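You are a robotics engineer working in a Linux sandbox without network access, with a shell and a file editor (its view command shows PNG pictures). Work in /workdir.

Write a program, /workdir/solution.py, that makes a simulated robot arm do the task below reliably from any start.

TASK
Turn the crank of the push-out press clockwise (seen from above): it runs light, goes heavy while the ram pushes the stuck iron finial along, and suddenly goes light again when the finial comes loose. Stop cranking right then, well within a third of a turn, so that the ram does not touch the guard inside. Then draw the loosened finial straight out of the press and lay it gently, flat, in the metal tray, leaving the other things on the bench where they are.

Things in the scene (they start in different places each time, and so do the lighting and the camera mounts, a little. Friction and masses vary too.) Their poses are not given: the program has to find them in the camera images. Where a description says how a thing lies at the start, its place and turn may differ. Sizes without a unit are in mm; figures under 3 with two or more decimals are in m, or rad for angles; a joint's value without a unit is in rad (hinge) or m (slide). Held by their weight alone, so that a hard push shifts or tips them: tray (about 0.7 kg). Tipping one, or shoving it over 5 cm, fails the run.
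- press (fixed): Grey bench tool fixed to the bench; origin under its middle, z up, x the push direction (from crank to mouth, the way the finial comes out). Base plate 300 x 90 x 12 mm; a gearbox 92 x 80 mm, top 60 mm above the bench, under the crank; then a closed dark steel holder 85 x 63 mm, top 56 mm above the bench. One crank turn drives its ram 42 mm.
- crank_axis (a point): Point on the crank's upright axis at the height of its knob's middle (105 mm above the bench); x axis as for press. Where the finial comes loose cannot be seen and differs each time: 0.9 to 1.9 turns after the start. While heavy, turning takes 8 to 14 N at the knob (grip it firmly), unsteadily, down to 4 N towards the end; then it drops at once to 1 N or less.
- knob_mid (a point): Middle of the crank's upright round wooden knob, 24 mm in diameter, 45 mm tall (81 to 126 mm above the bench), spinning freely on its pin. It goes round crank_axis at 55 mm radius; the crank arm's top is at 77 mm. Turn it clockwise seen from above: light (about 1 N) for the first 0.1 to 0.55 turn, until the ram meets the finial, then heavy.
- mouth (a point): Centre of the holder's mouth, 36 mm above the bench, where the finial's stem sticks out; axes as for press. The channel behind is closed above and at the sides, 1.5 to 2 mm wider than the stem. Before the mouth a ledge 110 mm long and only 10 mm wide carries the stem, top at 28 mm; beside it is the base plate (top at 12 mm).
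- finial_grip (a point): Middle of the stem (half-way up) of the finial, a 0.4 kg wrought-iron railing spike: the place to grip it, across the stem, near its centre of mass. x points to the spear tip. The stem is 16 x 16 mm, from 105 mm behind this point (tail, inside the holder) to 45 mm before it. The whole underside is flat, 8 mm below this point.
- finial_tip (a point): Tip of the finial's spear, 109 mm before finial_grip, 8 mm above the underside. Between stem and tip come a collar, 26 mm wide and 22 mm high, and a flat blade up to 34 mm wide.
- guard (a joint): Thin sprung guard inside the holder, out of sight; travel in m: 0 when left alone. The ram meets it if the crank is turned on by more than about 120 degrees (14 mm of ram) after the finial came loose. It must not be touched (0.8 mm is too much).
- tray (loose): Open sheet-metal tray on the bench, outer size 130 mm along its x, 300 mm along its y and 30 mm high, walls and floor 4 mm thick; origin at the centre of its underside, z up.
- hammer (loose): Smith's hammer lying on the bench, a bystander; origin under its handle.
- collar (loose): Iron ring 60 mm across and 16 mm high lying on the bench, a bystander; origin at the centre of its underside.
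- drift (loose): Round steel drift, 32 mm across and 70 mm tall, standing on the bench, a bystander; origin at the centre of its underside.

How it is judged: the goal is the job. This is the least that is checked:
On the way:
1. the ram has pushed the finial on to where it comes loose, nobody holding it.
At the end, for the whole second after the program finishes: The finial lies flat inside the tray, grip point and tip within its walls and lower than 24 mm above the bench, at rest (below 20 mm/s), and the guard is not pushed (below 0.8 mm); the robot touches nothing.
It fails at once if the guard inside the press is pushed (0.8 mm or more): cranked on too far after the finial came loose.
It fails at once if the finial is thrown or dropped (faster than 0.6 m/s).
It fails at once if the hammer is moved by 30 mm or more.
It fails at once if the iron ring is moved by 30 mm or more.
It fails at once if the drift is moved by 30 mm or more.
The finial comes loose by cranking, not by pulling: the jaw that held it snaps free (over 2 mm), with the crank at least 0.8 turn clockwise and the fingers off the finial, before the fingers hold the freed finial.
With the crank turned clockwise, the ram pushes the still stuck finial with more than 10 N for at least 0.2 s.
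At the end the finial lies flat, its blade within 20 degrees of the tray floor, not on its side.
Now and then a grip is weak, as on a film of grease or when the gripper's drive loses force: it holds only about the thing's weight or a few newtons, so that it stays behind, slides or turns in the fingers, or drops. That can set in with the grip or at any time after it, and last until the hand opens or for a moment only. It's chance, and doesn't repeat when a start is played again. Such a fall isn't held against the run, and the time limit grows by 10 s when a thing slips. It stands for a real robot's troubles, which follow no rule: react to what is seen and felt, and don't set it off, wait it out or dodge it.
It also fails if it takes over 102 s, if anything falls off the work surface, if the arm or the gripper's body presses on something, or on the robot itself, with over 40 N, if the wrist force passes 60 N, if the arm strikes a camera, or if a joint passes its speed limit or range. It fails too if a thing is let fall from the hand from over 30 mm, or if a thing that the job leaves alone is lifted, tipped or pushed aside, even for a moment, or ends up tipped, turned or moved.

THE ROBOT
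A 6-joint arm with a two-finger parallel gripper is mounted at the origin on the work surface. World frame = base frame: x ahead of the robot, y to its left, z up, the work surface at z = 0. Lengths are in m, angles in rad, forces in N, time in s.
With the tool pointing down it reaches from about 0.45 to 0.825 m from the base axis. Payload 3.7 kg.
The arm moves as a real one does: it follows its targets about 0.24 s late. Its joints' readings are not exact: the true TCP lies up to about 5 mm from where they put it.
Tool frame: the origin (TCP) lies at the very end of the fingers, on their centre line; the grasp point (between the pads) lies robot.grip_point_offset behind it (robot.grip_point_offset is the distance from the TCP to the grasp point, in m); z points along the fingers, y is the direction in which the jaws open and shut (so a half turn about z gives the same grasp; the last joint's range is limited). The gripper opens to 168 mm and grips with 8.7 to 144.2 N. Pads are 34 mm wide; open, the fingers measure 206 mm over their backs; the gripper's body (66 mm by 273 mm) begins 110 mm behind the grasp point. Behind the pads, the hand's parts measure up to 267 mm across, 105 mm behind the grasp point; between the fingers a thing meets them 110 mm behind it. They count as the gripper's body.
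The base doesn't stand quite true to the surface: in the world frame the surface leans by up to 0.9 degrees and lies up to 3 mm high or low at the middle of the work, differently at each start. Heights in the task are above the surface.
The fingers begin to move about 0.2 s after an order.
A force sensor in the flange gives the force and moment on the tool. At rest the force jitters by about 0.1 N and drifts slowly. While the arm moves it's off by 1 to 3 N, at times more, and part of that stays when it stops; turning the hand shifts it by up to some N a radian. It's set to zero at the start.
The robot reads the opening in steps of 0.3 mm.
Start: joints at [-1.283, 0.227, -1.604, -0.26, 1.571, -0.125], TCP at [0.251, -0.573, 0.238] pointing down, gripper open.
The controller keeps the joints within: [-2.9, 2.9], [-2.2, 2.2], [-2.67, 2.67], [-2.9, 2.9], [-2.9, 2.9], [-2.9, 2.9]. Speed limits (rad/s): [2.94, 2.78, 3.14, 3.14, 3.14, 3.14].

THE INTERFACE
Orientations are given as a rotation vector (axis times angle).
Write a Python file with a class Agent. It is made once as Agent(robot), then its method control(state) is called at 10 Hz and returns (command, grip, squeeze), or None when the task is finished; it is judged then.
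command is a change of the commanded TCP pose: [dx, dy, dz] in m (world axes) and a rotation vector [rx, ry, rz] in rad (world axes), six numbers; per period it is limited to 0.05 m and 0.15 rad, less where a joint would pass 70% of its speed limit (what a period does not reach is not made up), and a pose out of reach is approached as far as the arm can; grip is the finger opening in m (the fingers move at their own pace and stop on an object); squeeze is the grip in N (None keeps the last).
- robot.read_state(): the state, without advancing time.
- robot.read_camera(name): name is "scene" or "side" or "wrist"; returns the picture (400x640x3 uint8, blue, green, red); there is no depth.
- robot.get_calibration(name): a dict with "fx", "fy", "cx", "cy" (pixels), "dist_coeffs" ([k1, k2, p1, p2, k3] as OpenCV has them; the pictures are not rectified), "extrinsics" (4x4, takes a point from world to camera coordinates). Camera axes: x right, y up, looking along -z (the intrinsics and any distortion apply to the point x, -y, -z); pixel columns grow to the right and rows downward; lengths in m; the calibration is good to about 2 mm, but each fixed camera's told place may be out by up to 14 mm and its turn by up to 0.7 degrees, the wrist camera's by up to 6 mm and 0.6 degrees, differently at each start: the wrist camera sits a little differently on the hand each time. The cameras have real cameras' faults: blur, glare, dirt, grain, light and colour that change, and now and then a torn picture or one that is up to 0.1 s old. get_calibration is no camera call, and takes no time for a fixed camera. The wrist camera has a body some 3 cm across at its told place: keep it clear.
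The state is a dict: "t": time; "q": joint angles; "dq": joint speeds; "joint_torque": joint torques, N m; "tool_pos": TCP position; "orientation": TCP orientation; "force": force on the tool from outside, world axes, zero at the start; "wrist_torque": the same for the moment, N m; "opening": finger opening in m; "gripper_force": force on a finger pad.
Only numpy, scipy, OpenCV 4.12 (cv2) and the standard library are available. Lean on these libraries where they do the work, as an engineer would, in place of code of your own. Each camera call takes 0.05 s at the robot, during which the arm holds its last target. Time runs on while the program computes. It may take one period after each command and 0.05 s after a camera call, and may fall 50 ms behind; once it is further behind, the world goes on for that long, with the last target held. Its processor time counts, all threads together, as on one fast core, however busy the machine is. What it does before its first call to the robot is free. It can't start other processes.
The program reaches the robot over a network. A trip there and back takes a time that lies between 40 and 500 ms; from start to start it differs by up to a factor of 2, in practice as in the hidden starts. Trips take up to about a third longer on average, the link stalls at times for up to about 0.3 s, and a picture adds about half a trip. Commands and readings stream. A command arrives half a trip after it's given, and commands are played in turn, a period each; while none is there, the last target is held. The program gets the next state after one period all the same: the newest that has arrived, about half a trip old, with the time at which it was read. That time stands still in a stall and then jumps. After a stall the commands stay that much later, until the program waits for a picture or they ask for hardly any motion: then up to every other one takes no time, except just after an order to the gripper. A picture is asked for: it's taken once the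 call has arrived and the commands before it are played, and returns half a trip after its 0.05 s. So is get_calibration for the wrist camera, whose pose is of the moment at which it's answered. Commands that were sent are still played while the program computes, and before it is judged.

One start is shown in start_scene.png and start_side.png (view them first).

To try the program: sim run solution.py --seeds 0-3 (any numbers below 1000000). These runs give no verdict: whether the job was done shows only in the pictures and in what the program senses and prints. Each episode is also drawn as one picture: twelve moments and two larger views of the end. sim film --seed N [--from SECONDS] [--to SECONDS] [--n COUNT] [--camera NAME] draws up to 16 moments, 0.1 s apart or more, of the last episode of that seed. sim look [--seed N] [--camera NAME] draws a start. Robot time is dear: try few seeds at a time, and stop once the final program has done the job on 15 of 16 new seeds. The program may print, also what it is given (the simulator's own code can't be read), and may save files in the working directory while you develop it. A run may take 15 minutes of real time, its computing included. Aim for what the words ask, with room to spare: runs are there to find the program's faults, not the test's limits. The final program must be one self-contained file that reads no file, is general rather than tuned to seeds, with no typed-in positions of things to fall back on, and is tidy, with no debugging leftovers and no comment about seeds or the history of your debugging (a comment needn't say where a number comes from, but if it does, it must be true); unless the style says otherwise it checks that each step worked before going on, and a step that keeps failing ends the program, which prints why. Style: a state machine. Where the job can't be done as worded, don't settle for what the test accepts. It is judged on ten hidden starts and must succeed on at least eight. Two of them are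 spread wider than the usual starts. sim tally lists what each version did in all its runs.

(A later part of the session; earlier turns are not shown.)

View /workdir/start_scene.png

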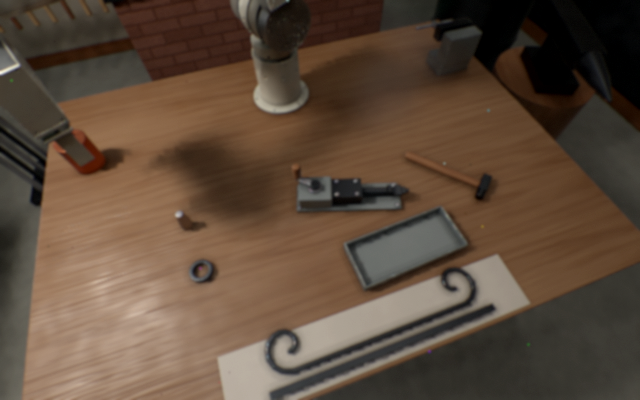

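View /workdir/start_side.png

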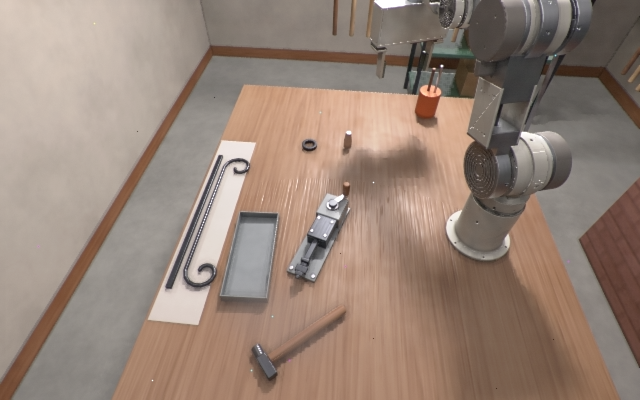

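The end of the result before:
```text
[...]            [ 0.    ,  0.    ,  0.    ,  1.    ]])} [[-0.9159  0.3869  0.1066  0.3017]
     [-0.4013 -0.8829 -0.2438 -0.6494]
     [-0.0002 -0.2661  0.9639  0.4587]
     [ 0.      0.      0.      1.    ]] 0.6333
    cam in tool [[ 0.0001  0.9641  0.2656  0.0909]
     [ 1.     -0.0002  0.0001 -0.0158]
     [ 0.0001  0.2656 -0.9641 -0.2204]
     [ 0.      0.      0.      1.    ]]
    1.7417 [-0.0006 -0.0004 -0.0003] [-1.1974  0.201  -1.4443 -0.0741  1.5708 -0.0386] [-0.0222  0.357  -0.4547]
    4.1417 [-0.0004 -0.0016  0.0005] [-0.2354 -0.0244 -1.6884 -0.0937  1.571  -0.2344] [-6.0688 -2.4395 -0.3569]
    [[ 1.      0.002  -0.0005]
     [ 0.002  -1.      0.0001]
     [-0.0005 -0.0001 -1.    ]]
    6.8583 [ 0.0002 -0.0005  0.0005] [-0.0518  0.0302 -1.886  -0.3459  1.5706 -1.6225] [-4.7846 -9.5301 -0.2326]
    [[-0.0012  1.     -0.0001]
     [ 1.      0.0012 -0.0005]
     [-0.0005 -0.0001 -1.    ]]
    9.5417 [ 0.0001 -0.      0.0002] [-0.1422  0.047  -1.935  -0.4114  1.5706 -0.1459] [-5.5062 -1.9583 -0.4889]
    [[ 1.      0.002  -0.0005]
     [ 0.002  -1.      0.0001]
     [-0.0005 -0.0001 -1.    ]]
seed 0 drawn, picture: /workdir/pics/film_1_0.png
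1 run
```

```bash
cd /workdir; python3 -c "
import cv2,numpy as np,pickle
L=pickle.load(open('d/p0.pkl','rb'))
I=[cv2.resize(l[1],None,fx=1.5,fy=1.5,interpolation=cv2.INTER_CUBIC) for l in L]
cv2.imwrite('m.png',np.vstack([np.hstack([I[1],I[3]]),np.hstack(I[4:6])]))
"
```

View /workdir/m.png

View /workdir/pics/film_1_0.png

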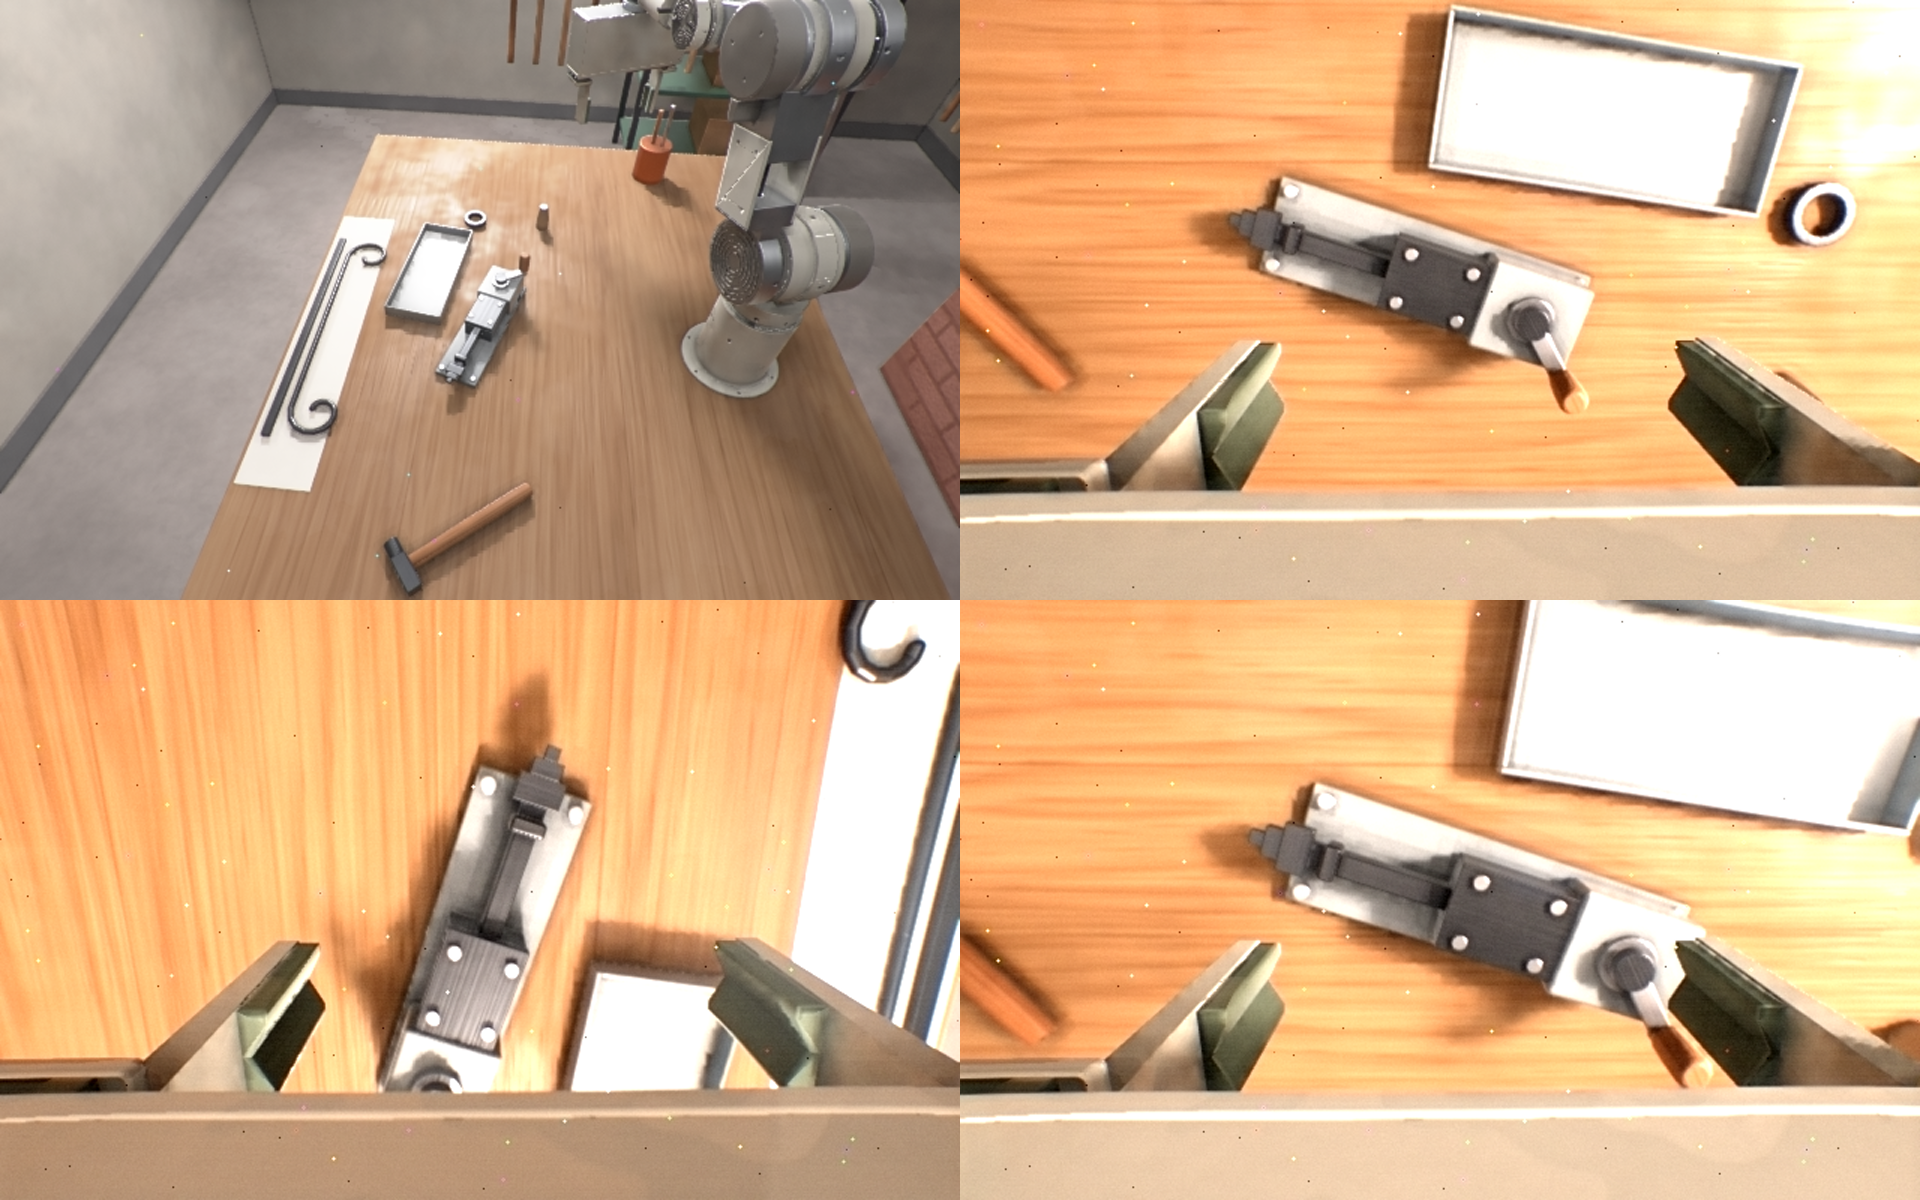

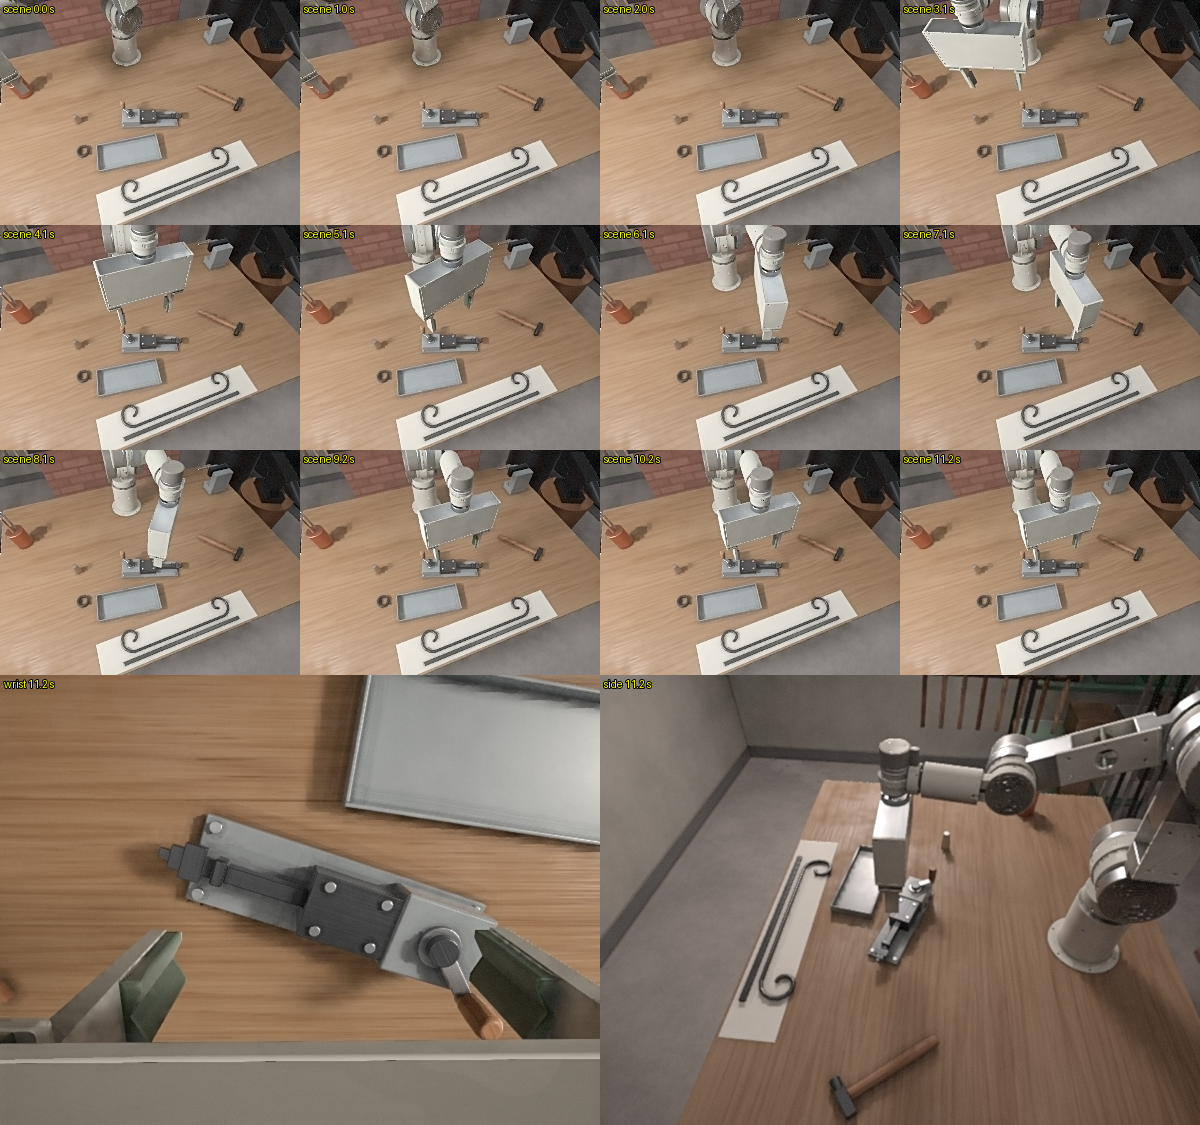

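```bash
cd /workdir; cat > t1.py <<'E'
import cv2,numpy as np,pickle
L=pickle.load(open('d/p0.pkl','rb'))
def proj(c,P):
    E=c['extrinsics'];Q=P@E[:3,:3].T+E[:3,3];x=Q[...,0]/-Q[...,2];y=Q[...,1]/Q[...,2]
    r=x*x+y*y;k=c['dist_coeffs'];f=1+k[0]*r+k[1]*r*r+k[4]*r**3
    return np.stack([c['fx']*x*f+c['cx'],c['fy']*y*f+c['cy']],-1)
def back(c,uv,z):
    K=np.array([[c['fx'],0,c['cx']],[0,c['fy'],c['cy']],[0,0,1]])
    n=cv2.undistortPoints(np.array(uv,float).reshape(-1,1,2),K,c['dist_coeffs']).reshape(-1,2)
    T=np.linalg.inv(c['extrinsics']);d=np.c_[n[:,0],-n[:,1],-np.ones(len(n))]@T[:3,:3].T
    return T[:3,3]+d*((z-T[2,3])/d[:,2])[:,None]
if __name__=='__main__':
  out=[]
  for l,pts in ((L[5],[(1316-960,783-600),(1282-960,897-600),(1689-960,905-600)]),):
    P=back(l[2],(np.array(pts)+.5)/1.5-.5,0.012);print(P,np.linalg.norm(P[0]-P[1]),np.linalg.norm(P[0]-P[2]))
    ex=(P[0]-P[2]);ex/=np.linalg.norm(ex);ey=np.cross([0,0,1],ex);o=(P[0]+P[2])/2+ey*0.045;o[2]=0;print(o,np.arctan2(ex[1],ex[0]))
    for z in (0.012,0.04,0.058,0.08):
        X,Y=np.meshgrid(np.arange(-.2,.22,.00025),np.arange(.06,-.06,-.00025))
        uv=proj(l[2],o+X[...,None]*ex+Y[...,None]*ey+[0,0,z]).astype(np.float32)
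        im=cv2.remap(l[1],uv,None,cv2.INTER_CUBIC)
        for x in range(-20,22):
            cv2.line(im,((x+20)*40,0),((x+20)*40,14 if x%5 else 30),(255,0,0),1)
            if x%5==0: cv2.putText(im,str(x*10),((x+20)*40,45),0,.6,(255,0,0),1)
        out.append(im)
  cv2.imwrite('m.png',np.vstack(out))
E
python3 t1.py
```

View /workdir/m.png

```text
[[ 0.61663649  0.10647092  0.012     ]
 [ 0.53005147  0.1378069   0.012     ]
 [ 0.52431575 -0.18009684  0.012     ]] 0.09208099165485105 0.30107174239376033
[ 0.52764398 -0.02301415  0.        ] 1.2591350351866164
```

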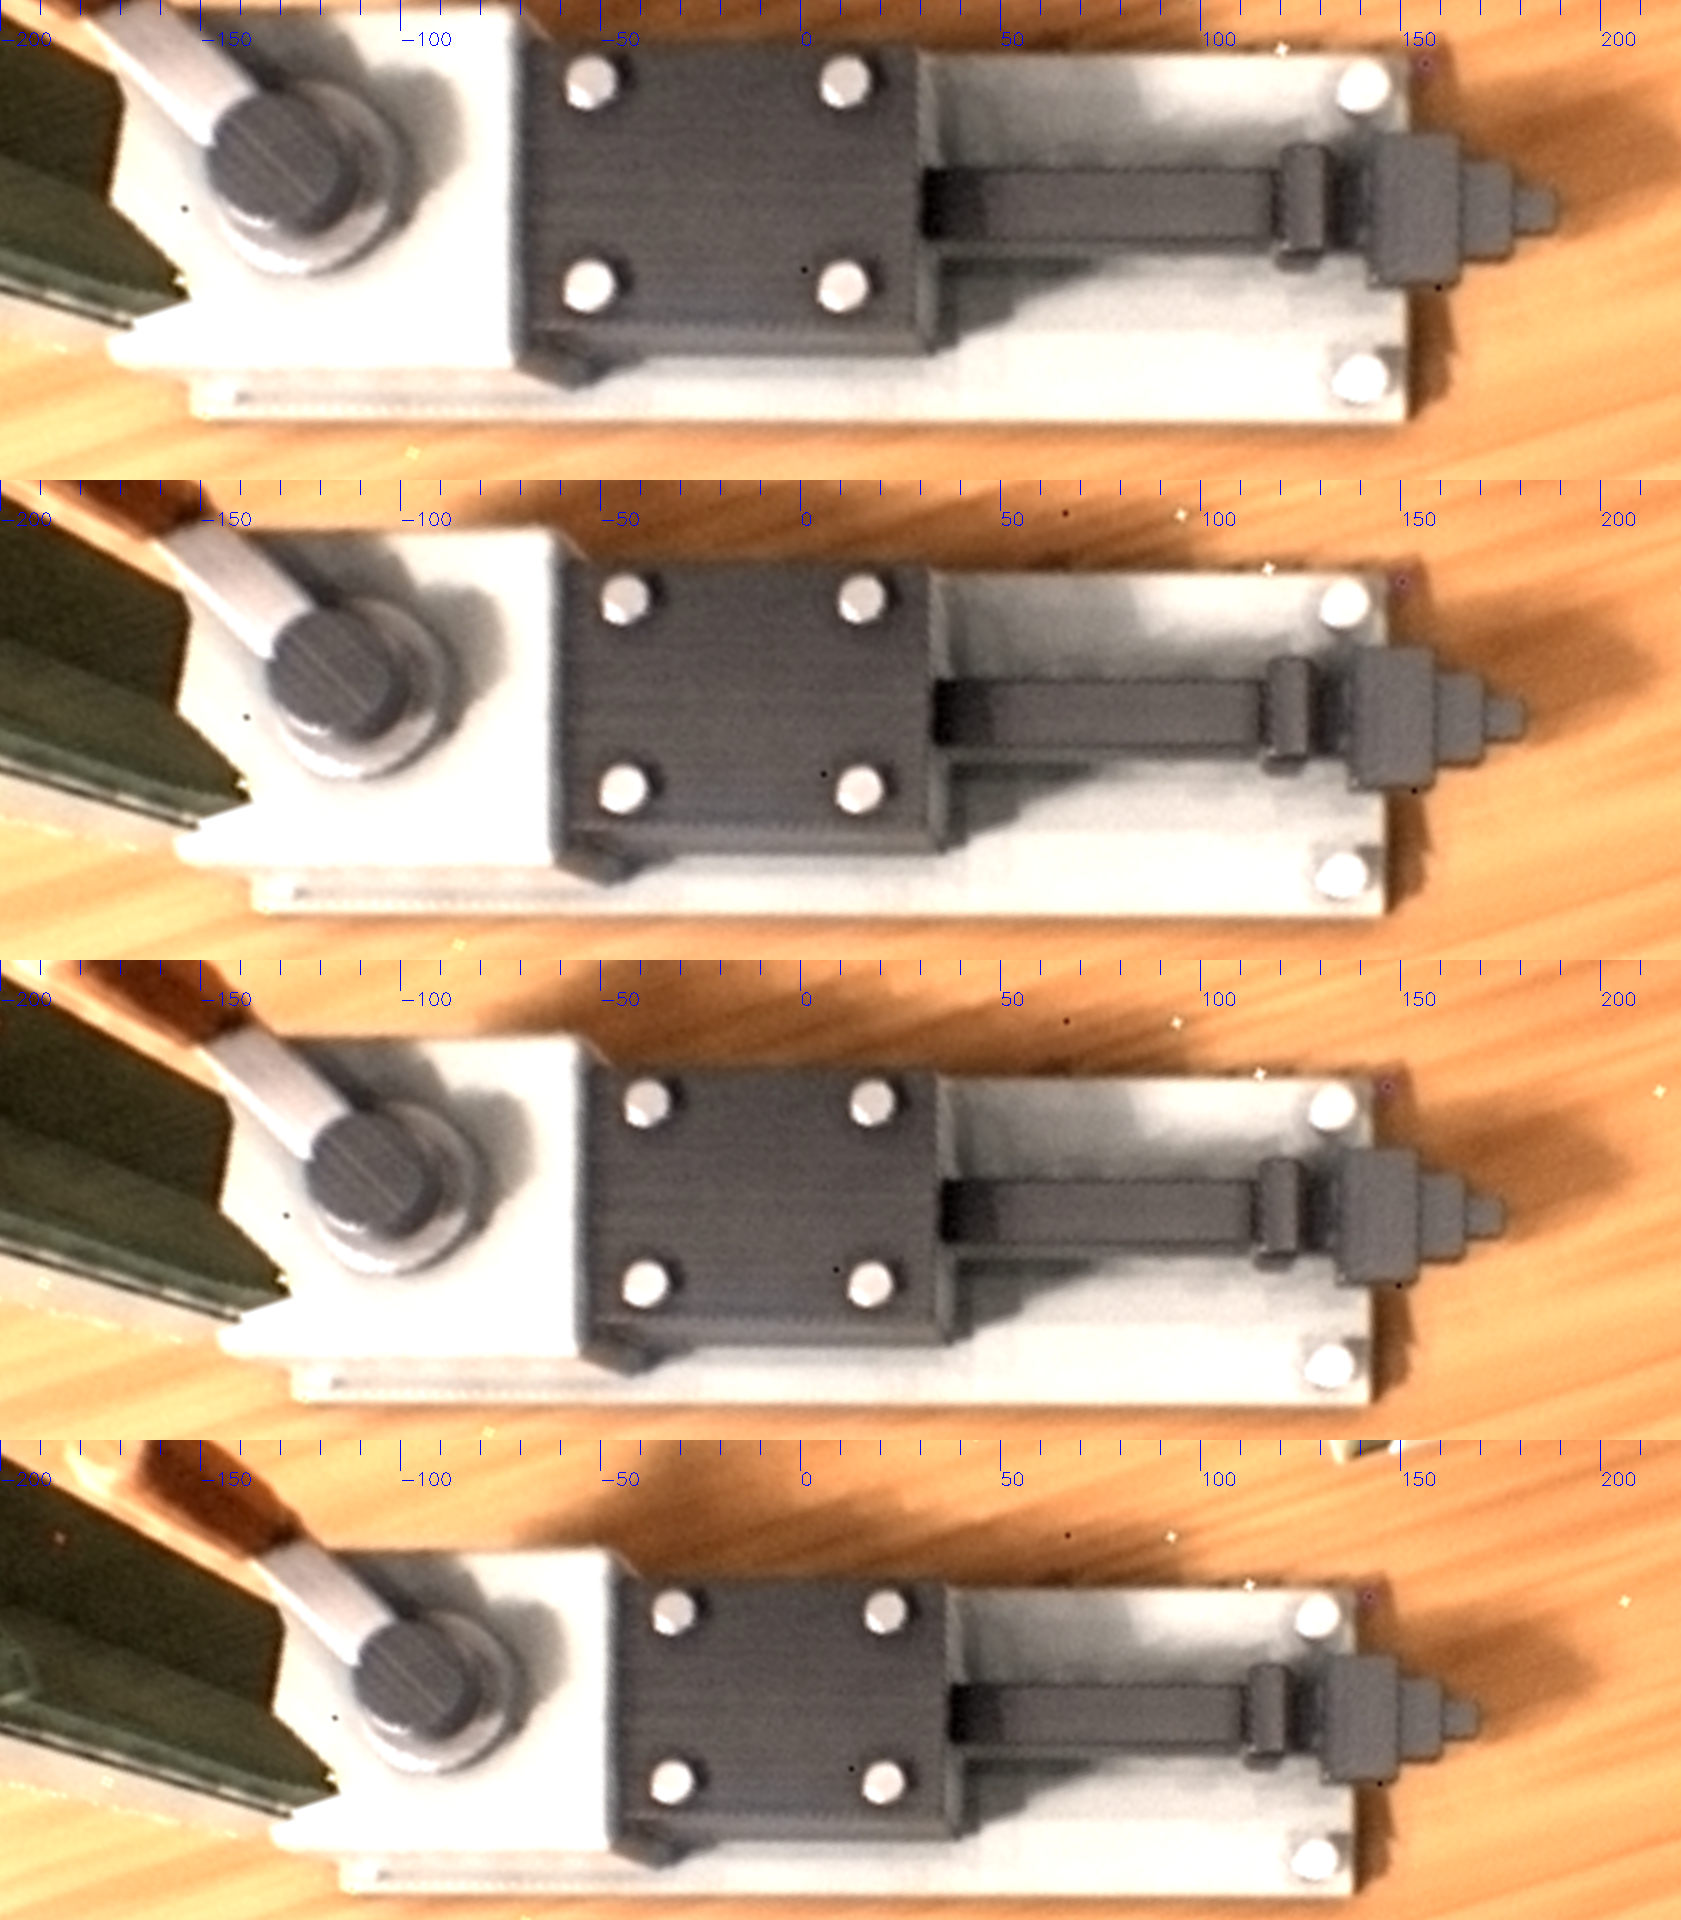

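```bash
cd /workdir; mkdir -p f; cat > probe2.py <<'E'
import pickle, os
class Agent:
    def __init__(s,robot): s.r=robot
    def control(s,st):
        L=[(n,s.r.read_camera(n),s.r.get_calibration(n),s.r.read_state()) for n in ('scene','side')]
        print(L[0][3]['t'],L[1][3]['t'])
        pickle.dump(L,open('f/p%d.pkl'%os.getpid()+str(len(os.listdir('f'))),'wb'))
E
sim run probe2.py --seeds 1-12 | grep -v -e peaks -e drawn; ls f
python3 -c "
import cv2,numpy as np,pickle,glob
from t1 import proj
X,Y=np.meshgrid(np.arange(.25,.95,.003),np.arange(.6,-.6,-.003))
O=[]
for f in sorted(glob.glob('f/*')):
    l=pickle.load(open(f,'rb'))[1]
    O.append(cv2.remap(l[1],proj(l[2],np.dstack([X,Y,X*0+.02])).astype('f'),None,1))
cv2.imwrite('m.png',np.vstack([np.hstack(O[:6]),np.hstack(O[6:12])]))
"
```

View /workdir/m.png

```text
seed 1: ran (1.66 s)
  printed:
    0.1333 0.3083
seed 2: ran (1.87 s)
  printed:
    0.25 0.5
seed 3: ran (1.72 s)
  printed:
    0.1667 0.3583
seed 4: ran (1.94 s)
  printed:
    0.225 0.575
seed 5: ran (1.9 s)
  printed:
    0.1167 0.5417
seed 6: ran (1.82 s)
  printed:
    0.175 0.45
seed 7: ran (1.83 s)
  printed:
    0.225 0.4667
seed 8: ran (1.69 s)
  printed:
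    0.1583 0.3583
seed 9: ran (1.78 s)
  printed:
    0.1833 0.4333
seed 10: ran (1.81 s)
  printed:
    0.1833 0.4417
seed 11: ran (1.67 s)
  printed:
    0.1417 0.325
seed 12: ran (1.92 s)
  printed:
    0.1917 0.5333
12 run
p2207.pkl1
p2209.pkl2
p2210.pkl0
p2211.pkl3
p2576.pkl5
p2579.pkl4
p2582.pkl6
p2585.pkl7
p2933.pkl10
p2947.pkl9
p2950.pkl8
p2953.pkl11
```

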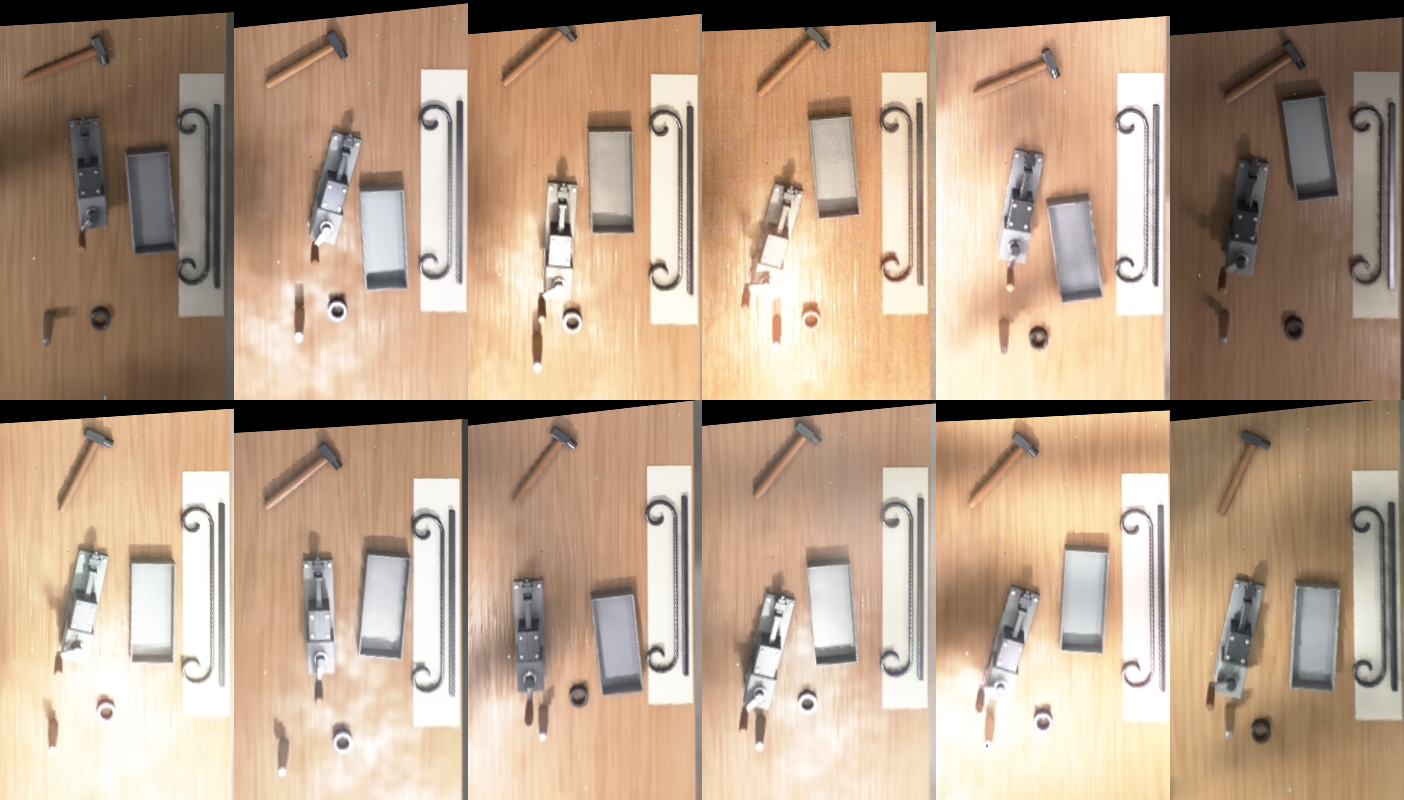

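```bash
cd /workdir; cat > vis.py <<'E'
"""Crank a stuck finial out of a push-out press and lay it in the tray.

The press and the tray are found roughly with the fixed cameras and exactly with the
wrist camera, by fitting edge models. Cranking, drawing and setting down go by force.
Units are m, rad, N and s, except where a table says mm.
"""
from collections import deque

import cv2
import numpy as np
from scipy.optimize import least_squares
from scipy.spatial.transform import Rotation

cv2.setNumThreads(1)

MM = 0.001
UP = np.array([0.0, 0.0, 1.0])


# ----------------------------------------------------------------------------- geometry

def pose(position, yaw=0.0, lean=(0.0, 0.0)):
    """4x4 pose, turned by yaw about z and then leant about the x and y axes."""
    c, s = np.cos(yaw), np.sin(yaw)
    T = np.eye(4)
    T[:3, :3] = cv2.Rodrigues(np.array([lean[0], lean[1], 0.0]))[0] @ [[c, -s, 0], [s, c, 0], [0, 0, 1]]
    T[:3, 3] = position
    return T


def twist(v):
    """4x4 pose from a shift and a rotation vector."""
    T = np.eye(4)
    T[:3, :3] = cv2.Rodrigues(np.array(v[3:6], float))[0]
    T[:3, 3] = v[:3]
    return T


def apply(T, points):
    return np.asarray(points) @ T[:3, :3].T + T[:3, 3]


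def yaw_of(T):
    return np.arctan2(T[1, 0], T[0, 0])


def wrap(angle):
    return (angle + np.pi) % (2 * np.pi) - np.pi


def heading(angle):
    return np.array([np.cos(angle), np.sin(angle), 0.0])


def span(half, step):
    n = int(round(half / step))
    return np.arange(-n, n + 1) * step


def hidden(points, eye, boxes):
    """Which points have one of the boxes (n x 2 corners x 3) between them and the eye."""
    ray = eye - points
    ray[np.abs(ray) < 1e-9] = 1e-9
    t = (boxes[:, :, None, :] - points) / ray
    enter, leave = t.min(1).max(-1), t.max(1).min(-1)
    return ((enter < leave) & (leave > 0) & (enter < 1)).any(0)


# ------------------------------------------------------------------------------- models

class Model:
    """A thing as points on its edges with their directions, and boxes that hide them (built in mm)."""

    def __init__(self, step):
        self.step = step
        self.points, self.along = np.zeros((0, 3)), np.zeros((0, 3))
        self.solids = np.zeros((0, 2, 3))

    def _add(self, points, along):
        self.points = np.vstack([self.points, points * MM])
        self.along = np.vstack([self.along, np.broadcast_to(along, points.shape)])
        return self

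    def line(self, a, b):
        a, b = np.array(a, float), np.array(b, float)
        length = np.linalg.norm(b - a)
        n = max(1, round(length / self.step))
        return self._add(a + np.outer((np.arange(n) + 0.5) / n, b - a), (b - a) / length)

    def rectangle(self, x0, x1, y, z):
        corners = [(x0, -y, z), (x1, -y, z), (x1, y, z), (x0, y, z)]
        for i in range(4):
            self.line(corners[i - 1], corners[i])
        return self

    def circle(self, x, y, z, radius):
        a = np.linspace(0, 2 * np.pi, max(8, round(2 * np.pi * radius / self.step)), endpoint=False)
        return self._add(np.c_[x + radius * np.cos(a), y + radius * np.sin(a), z + 0 * a],
                         np.c_[-np.sin(a), np.cos(a), 0 * a])

    def solid(self, x0, x1, y0, y1, z0, z1):
        box = np.array([[x0, y0, z0], [x1, y1, z1]]) + [[0.2], [-0.2]]
        self.solids = np.vstack([self.solids, box[None] * MM])
        return self

    def block(self, x0, x1, y, z0, z1):
        return self.rectangle(x0, x1, y, z1).solid(x0, x1, -y, y, z0, z1)


CRANK_X = -0.100          # along the press, from its middle
MOUTH_X = 0.032
CRANK_RADIUS = 0.055


def press_model():
    m = Model(6).block(-150, 150, 45, 0, 12).block(-145, -53, 40, 12, 60).block(-53, 32, 31.5, 12, 56)
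    for y in (-1, 1):
        m.circle(-39, 22.5 * y, 59, 5).circle(18, 22.5 * y, 59, 5).circle(138, 36 * y, 16, 6)
        m.line((36, 8 * y, 44), (110, 8 * y, 44))
    m.circle(-100, 0, 81, 14)
    return m.solid(-110, -90, -10, 10, 60, 81).solid(32, 180, -8, 8, 28, 44)


def crank_model():
    """Origin on the bench under the crank's axis, x towards the knob."""
    m = Model(4).circle(55, 0, 126, 12).solid(46, 64, -9, 9, 81, 126)
    return m.line((15, 8, 77), (55, 8, 77)).line((15, -8, 77), (55, -8, 77))


def tray_model():
    """x runs along the tray's long side here."""
    m = Model(10).rectangle(-150, 150, 65, 30).rectangle(-146, 146, 61, 30)
    return m


def finial_model():
    """Origin at the grip point."""
    m = Model(3).solid(-105, 45, -8, 8, -8, 8).block(45, 55, 13, -8, 14)
    for y in (-1, 1):
        m.line((-105, 8 * y, 8), (45, 8 * y, 8))
        for x0, x1, half, inner in ((66, 86, 17, 11), (86, 98, 11, 5), (98, 109, 5, 0)):
            m.line((x0, half * y, 0), (x1, half * y, 0)).line((x1, half * y, 0), (x1, inner * y, 0))
        m.line((66, 17 * y, 0), (66, 6 * y, 0))
    return m.line((-105, -8, 8), (-105, 8, 8))


PRESS, CRANK, TRAY, FINIAL = press_model(), crank_model(), tray_model(), finial_model()


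def hand_solids(opening):
    """Boxes round the gripper's body and fingers, in the tool frame."""
    near, far = opening / 2 - 0.005, opening / 2 + 0.024
    return np.array([[[-0.040, -0.150, -0.200], [0.040, 0.150, -0.112]],
                     [[-0.022, near, -0.120], [0.022, far, 0.004]],
                     [[-0.022, -far, -0.120], [0.022, -near, 0.004]]])


# ------------------------------------------------------------------------------- vision

def sample(image, uv):
    flat = uv.reshape(-1, uv.shape[-2], 2).astype(np.float32)
    return cv2.remap(image, flat, None, cv2.INTER_LINEAR).reshape(uv.shape[:-1] + image.shape[2:])


class View:
    """A picture with its camera, and for the wrist camera the hand that is in the way."""

    def __init__(self, image, calibration, tool=None, opening=0.0):
        self.image, self.calibration = image, calibration
        self.tool, self.opening = tool, opening
        self.told = np.diag([1.0, -1.0, -1.0, 1.0]) @ calibration["extrinsics"]
        self.mount(np.zeros(6))
        self.light = cv2.GaussianBlur(np.log(image.astype(np.float32) + 15), (0, 0), 0.7)
        gx = cv2.Sobel(self.light, -1, 1, 0, scale=0.125)
        gy = cv2.Sobel(self.light, -1, 0, 1, scale=0.125)
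        mean = np.full((1, 3), 1 / 3)
        xx, xy, yy = (cv2.transform(p, mean) for p in (gx * gx, gx * gy, gy * gy))
        # Edge normals at double their angle, so that light-dark and dark-light count alike.
        self.edges = cv2.merge([xx - yy, 2 * xy]) / (xx + yy + 0.05 ** 2)[..., None]
        self.blurred = {}

    def mount(self, error):
        """Correct the camera's told pose by a shift and a turn in its own axes."""
        self.to_camera = twist(error) @ self.told
        self.eye = -self.to_camera[:3, :3].T @ self.to_camera[:3, 3]

    def project(self, points):
        # Written out because cv2.projectPoints is too slow for whole grids of poses.
        c = self.calibration
        k1, k2, p1, p2, k3 = c["dist_coeffs"]
        q = apply(self.to_camera, points)
        depth = np.maximum(q[..., 2], 0.01)
        x, y = np.clip(q[..., 0] / depth, -1.2, 1.2), np.clip(q[..., 1] / depth, -0.8, 0.8)
        r2 = x * x + y * y
        radial = 1 + r2 * (k1 + r2 * (k2 + r2 * k3))
        u = x * radial + 2 * p1 * x * y + p2 * (r2 + 2 * x * x)
        v = y * radial + 2 * p2 * x * y + p1 * (r2 + 2 * y * y)
        return np.stack([c["fx"] * u + c["cx"], c["fy"] * v + c["cy"]], -1)

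    def clear(self, points):
        """Which world points are inside the picture and not behind the hand."""
        uv = self.project(points)
        seen = ((uv > 4) & (uv < np.array(self.image.shape[1::-1]) - 5)).all(-1)
        if self.tool is not None:
            inverse = np.linalg.inv(self.tool)
            seen &= ~hidden(apply(inverse, points), apply(inverse, self.eye), hand_solids(self.opening))
        return seen

    def outline(self, model, T, behind=()):
        """The model's visible edge points at pose T, and their normals in the picture."""
        world = apply(T, model.points)
        seen = self.clear(world)
        for other, other_pose in ((model, T), *behind):
            if len(other.solids):
                inverse = np.linalg.inv(other_pose)
                seen &= ~hidden(apply(inverse, world), apply(inverse, self.eye), other.solids)
        world = world[seen]
        d = self.project(world + MM * model.along[seen] @ T[:3, :3].T) - self.project(world)
        d /= np.linalg.norm(d, axis=1, keepdims=True) + 1e-9
        return model.points[seen], np.c_[-d[:, 1], d[:, 0]]

    def scores(self, model, T, shifts, blur, behind=()):
        """How well the picture's edges match the model at T moved by each shift (at most 1)."""
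        points, normals = self.outline(model, T, behind)
        if len(points) < 8:
            return np.zeros(len(shifts))
        if blur not in self.blurred:
            self.blurred[blur] = cv2.GaussianBlur(self.edges, (0, 0), blur)
        uv = self.project(apply(T, points) + np.asarray(shifts)[:, None])
        wanted = np.c_[normals[:, 0] ** 2 - normals[:, 1] ** 2, 2 * normals[:, 0] * normals[:, 1]]
        return (sample(self.blurred[blur], uv) * wanted).sum((1, 2)) / max(len(points), 0.4 * len(model.points))

    def snap(self, uv, normals, reach):
        """The strongest edge within reach pixels along each normal, and whether there is one."""
        offsets = span(reach + 1.0, 0.5)
        profile = sample(self.light, uv[:, None] + offsets[:, None] * normals[:, None])
        slope = np.linalg.norm(profile[:, 2:] - profile[:, :-2], axis=2)
        offsets = offsets[1:-1]
        inner = slope[:, 1:-1]
        peaks = np.where((inner >= slope[:, :-2]) & (inner >= slope[:, 2:]), inner, 0)
        best = (np.sqrt(peaks) * np.exp(-0.5 * (offsets[1:-1] / reach) ** 2)).argmax(1)
        rows = np.arange(len(uv))
        a, b, c = (slope[rows, best + k] for k in range(3))
        offset = offsets[best + 1] + 0.25 * (a - c) / np.minimum(a - 2 * b + c, -1e-6)
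        return uv + offset[:, None] * normals, peaks[rows, best] > 0.04


def search(view, model, T, reach, step, turn, turn_step, blur, behind=()):
    """Best (score, pose) on a grid of places and turns about T."""
    x, y = np.meshgrid(span(reach, step), span(reach, step))
    shifts = np.c_[x.ravel(), y.ravel(), np.zeros(x.size)]
    found = []
    for angle in span(turn, turn_step):
        turned = T @ pose((0, 0, 0), angle)
        scores = view.scores(model, turned, shifts, blur, behind)
        found.append((scores.max(), pose(shifts[scores.argmax()]) @ turned))
    return max(found, key=lambda f: f[0])


MOUNT_SPREAD = np.array([0.003] * 3 + [0.005] * 3)


def fit(views, model, starts, spread, mount=None, behind=(), reaches=(4.0, 2.5, 1.5)):
    """Fit a pose to the edges in all views, starting from one pose per view.

    spread says how far each of the pose's six freedoms may stray from the first start. If mount is
    given, the camera's mounting error is fitted as well. Returns the pose, the mounting error and
    the share of edge points that lie on an edge of the picture.
    """
    first = starts[0]
    scale = np.array(spread) if mount is None else np.r_[spread, MOUNT_SPREAD]
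    x = np.zeros(6) if mount is None else np.r_[np.zeros(6), mount / MOUNT_SPREAD]

    def misses(x):
        values = x * scale
        T = first @ twist(values[:6])
        result = []
        for view, (points, normals, targets) in zip(views, matches):
            if mount is not None:
                view.mount(values[6:])
            result.append(((view.project(apply(T, points)) - targets) * normals).sum(1))
        return np.concatenate(result + [x])

    for reach in reaches:
        matches, total = [], 0
        for view, T in zip(views, starts):
            points, normals = view.outline(model, T, behind)
            if len(points) < 8:
                return first, mount, 0.0
            targets, good = view.snap(view.project(apply(T, points)), normals, reach)
            matches.append((points[good], normals[good], targets[good]))
            total += len(points)
        x = least_squares(misses, x, loss="soft_l1", f_scale=0.6, max_nfev=8).x
        share = np.sum(np.abs(misses(x)[:-len(x)]) < 1.0) / total
        starts = [first @ twist((x * scale)[:6])] * len(views)
    return starts[0], None if mount is None else (x * scale)[6:], share


CELL = 0.006
BENCH_X, BENCH_Y = np.meshgrid(np.arange(0.15, 1.0, CELL), np.arange(-0.65, 0.65, CELL))


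def greyness(view):
    """The bench seen from above: 0 where it has the colour of the wood, 1 where it is grey."""
    uv = view.project(np.dstack([BENCH_X, BENCH_Y, np.full_like(BENCH_X, 0.02)]))
    b, _, r = cv2.split(sample(cv2.GaussianBlur(view.image, (0, 0), 1.0), uv).astype(np.float32))
    warmth = (r - b + 1) / (r + b + 4)
    return np.clip(1 - warmth / np.median(warmth), 0, 1)


def grey_rectangles(grey, length, width, count):
    """Poses of the best few grey rectangles of this size with wood round them."""
    x, y = np.meshgrid(span(0.19, CELL), span(0.19, CELL))
    angles = np.arange(0, np.pi, np.pi / 30)
    response = []
    for a in angles:
        outside = np.maximum(np.abs(x * np.cos(a) + y * np.sin(a)) - length / 2,
                             np.abs(y * np.cos(a) - x * np.sin(a)) - width / 2)
        inside, rim = outside < 0, (outside > 0.004) & (outside < 0.03)
        response.append(cv2.filter2D(grey, -1, np.float32(inside / inside.sum() - rim / rim.sum())))
    response = np.array(response)
    best, reach = response.max(0), np.hypot(BENCH_X, BENCH_Y)
    best[(reach < 0.35) | (reach > 0.87)] = -1
    found = []
    for _ in range(count):
        at = np.unravel_index(best.argmax(), best.shape)
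        found.append((best[at], pose((BENCH_X[at], BENCH_Y[at], 0), angles[response[:, at[0], at[1]].argmax()])))
        best[np.hypot(BENCH_X - BENCH_X[at], BENCH_Y - BENCH_Y[at]) < 0.09] = -1
    return found


def survey(views):
    """Rough (score, pose) of the press and of the tray from the fixed cameras."""
    grey = np.mean([greyness(view) for view in views], 0)

    def candidates(model, width, turns):
        result = []
        for contrast, T in grey_rectangles(grey, 0.3, width, 3):
            for turn in turns:
                found = [search(v, model, T @ pose((0, 0, 0), turn), 0.028, 0.004, 0.08, 0.04, 1.0) for v in views]
                result.append((0.5 * contrast + np.mean([score for score, _ in found]), found[0][1]))
        return result

    presses, trays = candidates(PRESS, 0.10, (0, np.pi)), candidates(TRAY, 0.135, (0,))
    pairs = [(p, t) for p in presses for t in trays if np.linalg.norm(p[1][:2, 3] - t[1][:2, 3]) > 0.1]
    return max(pairs, key=lambda pair: pair[0][0] + pair[1][0])
E
cat > dbg.py <<'E'
import cv2,numpy as np
from vis import *
def draw(v,items,k=2):
    im=cv2.resize(v.image,None,fx=k,fy=k,interpolation=cv2.INTER_CUBIC)
    for m,T in items:
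        p,n=v.outline(m,T)
        for u in v.project(apply(T,p)): cv2.circle(im,tuple(int(round(c)) for c in (u+.5)*k-.5),1,(0,255,0),-1)
    return im
def tile(I,c):
    I=list(I)+[I[0]*0]*(-len(I)%c)
    cv2.imwrite('m.png',np.vstack([np.hstack(I[i:i+c]) for i in range(0,len(I),c)]))
E
cat > t2.py <<'E'
from dbg import *
import pickle,glob,time
O=[]
for f in sorted(glob.glob('f/*')):
    L=pickle.load(open(f,'rb'));t=time.process_time()
    V=[View(l[1],l[2]) for l in L[::-1]]
    p,tr=survey(V);print('%.2f'%(time.process_time()-t),round(p[0],2),p[1][:2,3].round(3),yaw_of(p[1]).round(2),round(tr[0],2),tr[1][:2,3].round(3),yaw_of(tr[1]).round(2))
    O.append(draw(V[0],[(PRESS,p[1]),(TRAY,tr[1])])[250:700,380:830])
tile(O,4)
E
OMP_NUM_THREADS=1 python3 t2.py
```

View /workdir/m.png

```text
0.27 0.78 [0.514 0.092] 1.68 1.06 [0.702 0.002] 1.68
0.26 0.77 [0.548 0.046] 1.3 1.03 [ 0.698 -0.108] 1.64
0.26 0.71 [ 0.524 -0.106] 1.49 1.05 [0.674 0.064] 1.61
0.26 0.59 [ 0.468 -0.112] 1.3 0.98 [0.644 0.106] 1.68
0.26 0.71 [ 0.502 -0.004] 1.36 0.99 [ 0.666 -0.142] 1.72
0.26 0.75 [ 0.48  -0.038] 1.44 1.0 [0.666 0.164] 1.72
0.26 0.71 [ 0.5   -0.008] 1.36 1.01 [ 0.702 -0.03 ] 1.57
0.27 0.73 [ 0.506 -0.038] 1.61 0.99 [ 0.696 -0.01 ] 1.47
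0.28 0.68 [ 0.434 -0.094] 1.61 1.08 [ 0.698 -0.124] 1.68
0.27 0.74 [ 0.45  -0.138] 1.34 1.01 [ 0.638 -0.032] 1.68
0.27 0.69 [ 0.474 -0.122] 1.26 1.09 [0.69  0.006] 1.51
0.28 0.74 [ 0.456 -0.102] 1.36 1.11 [ 0.682 -0.102] 1.51
```

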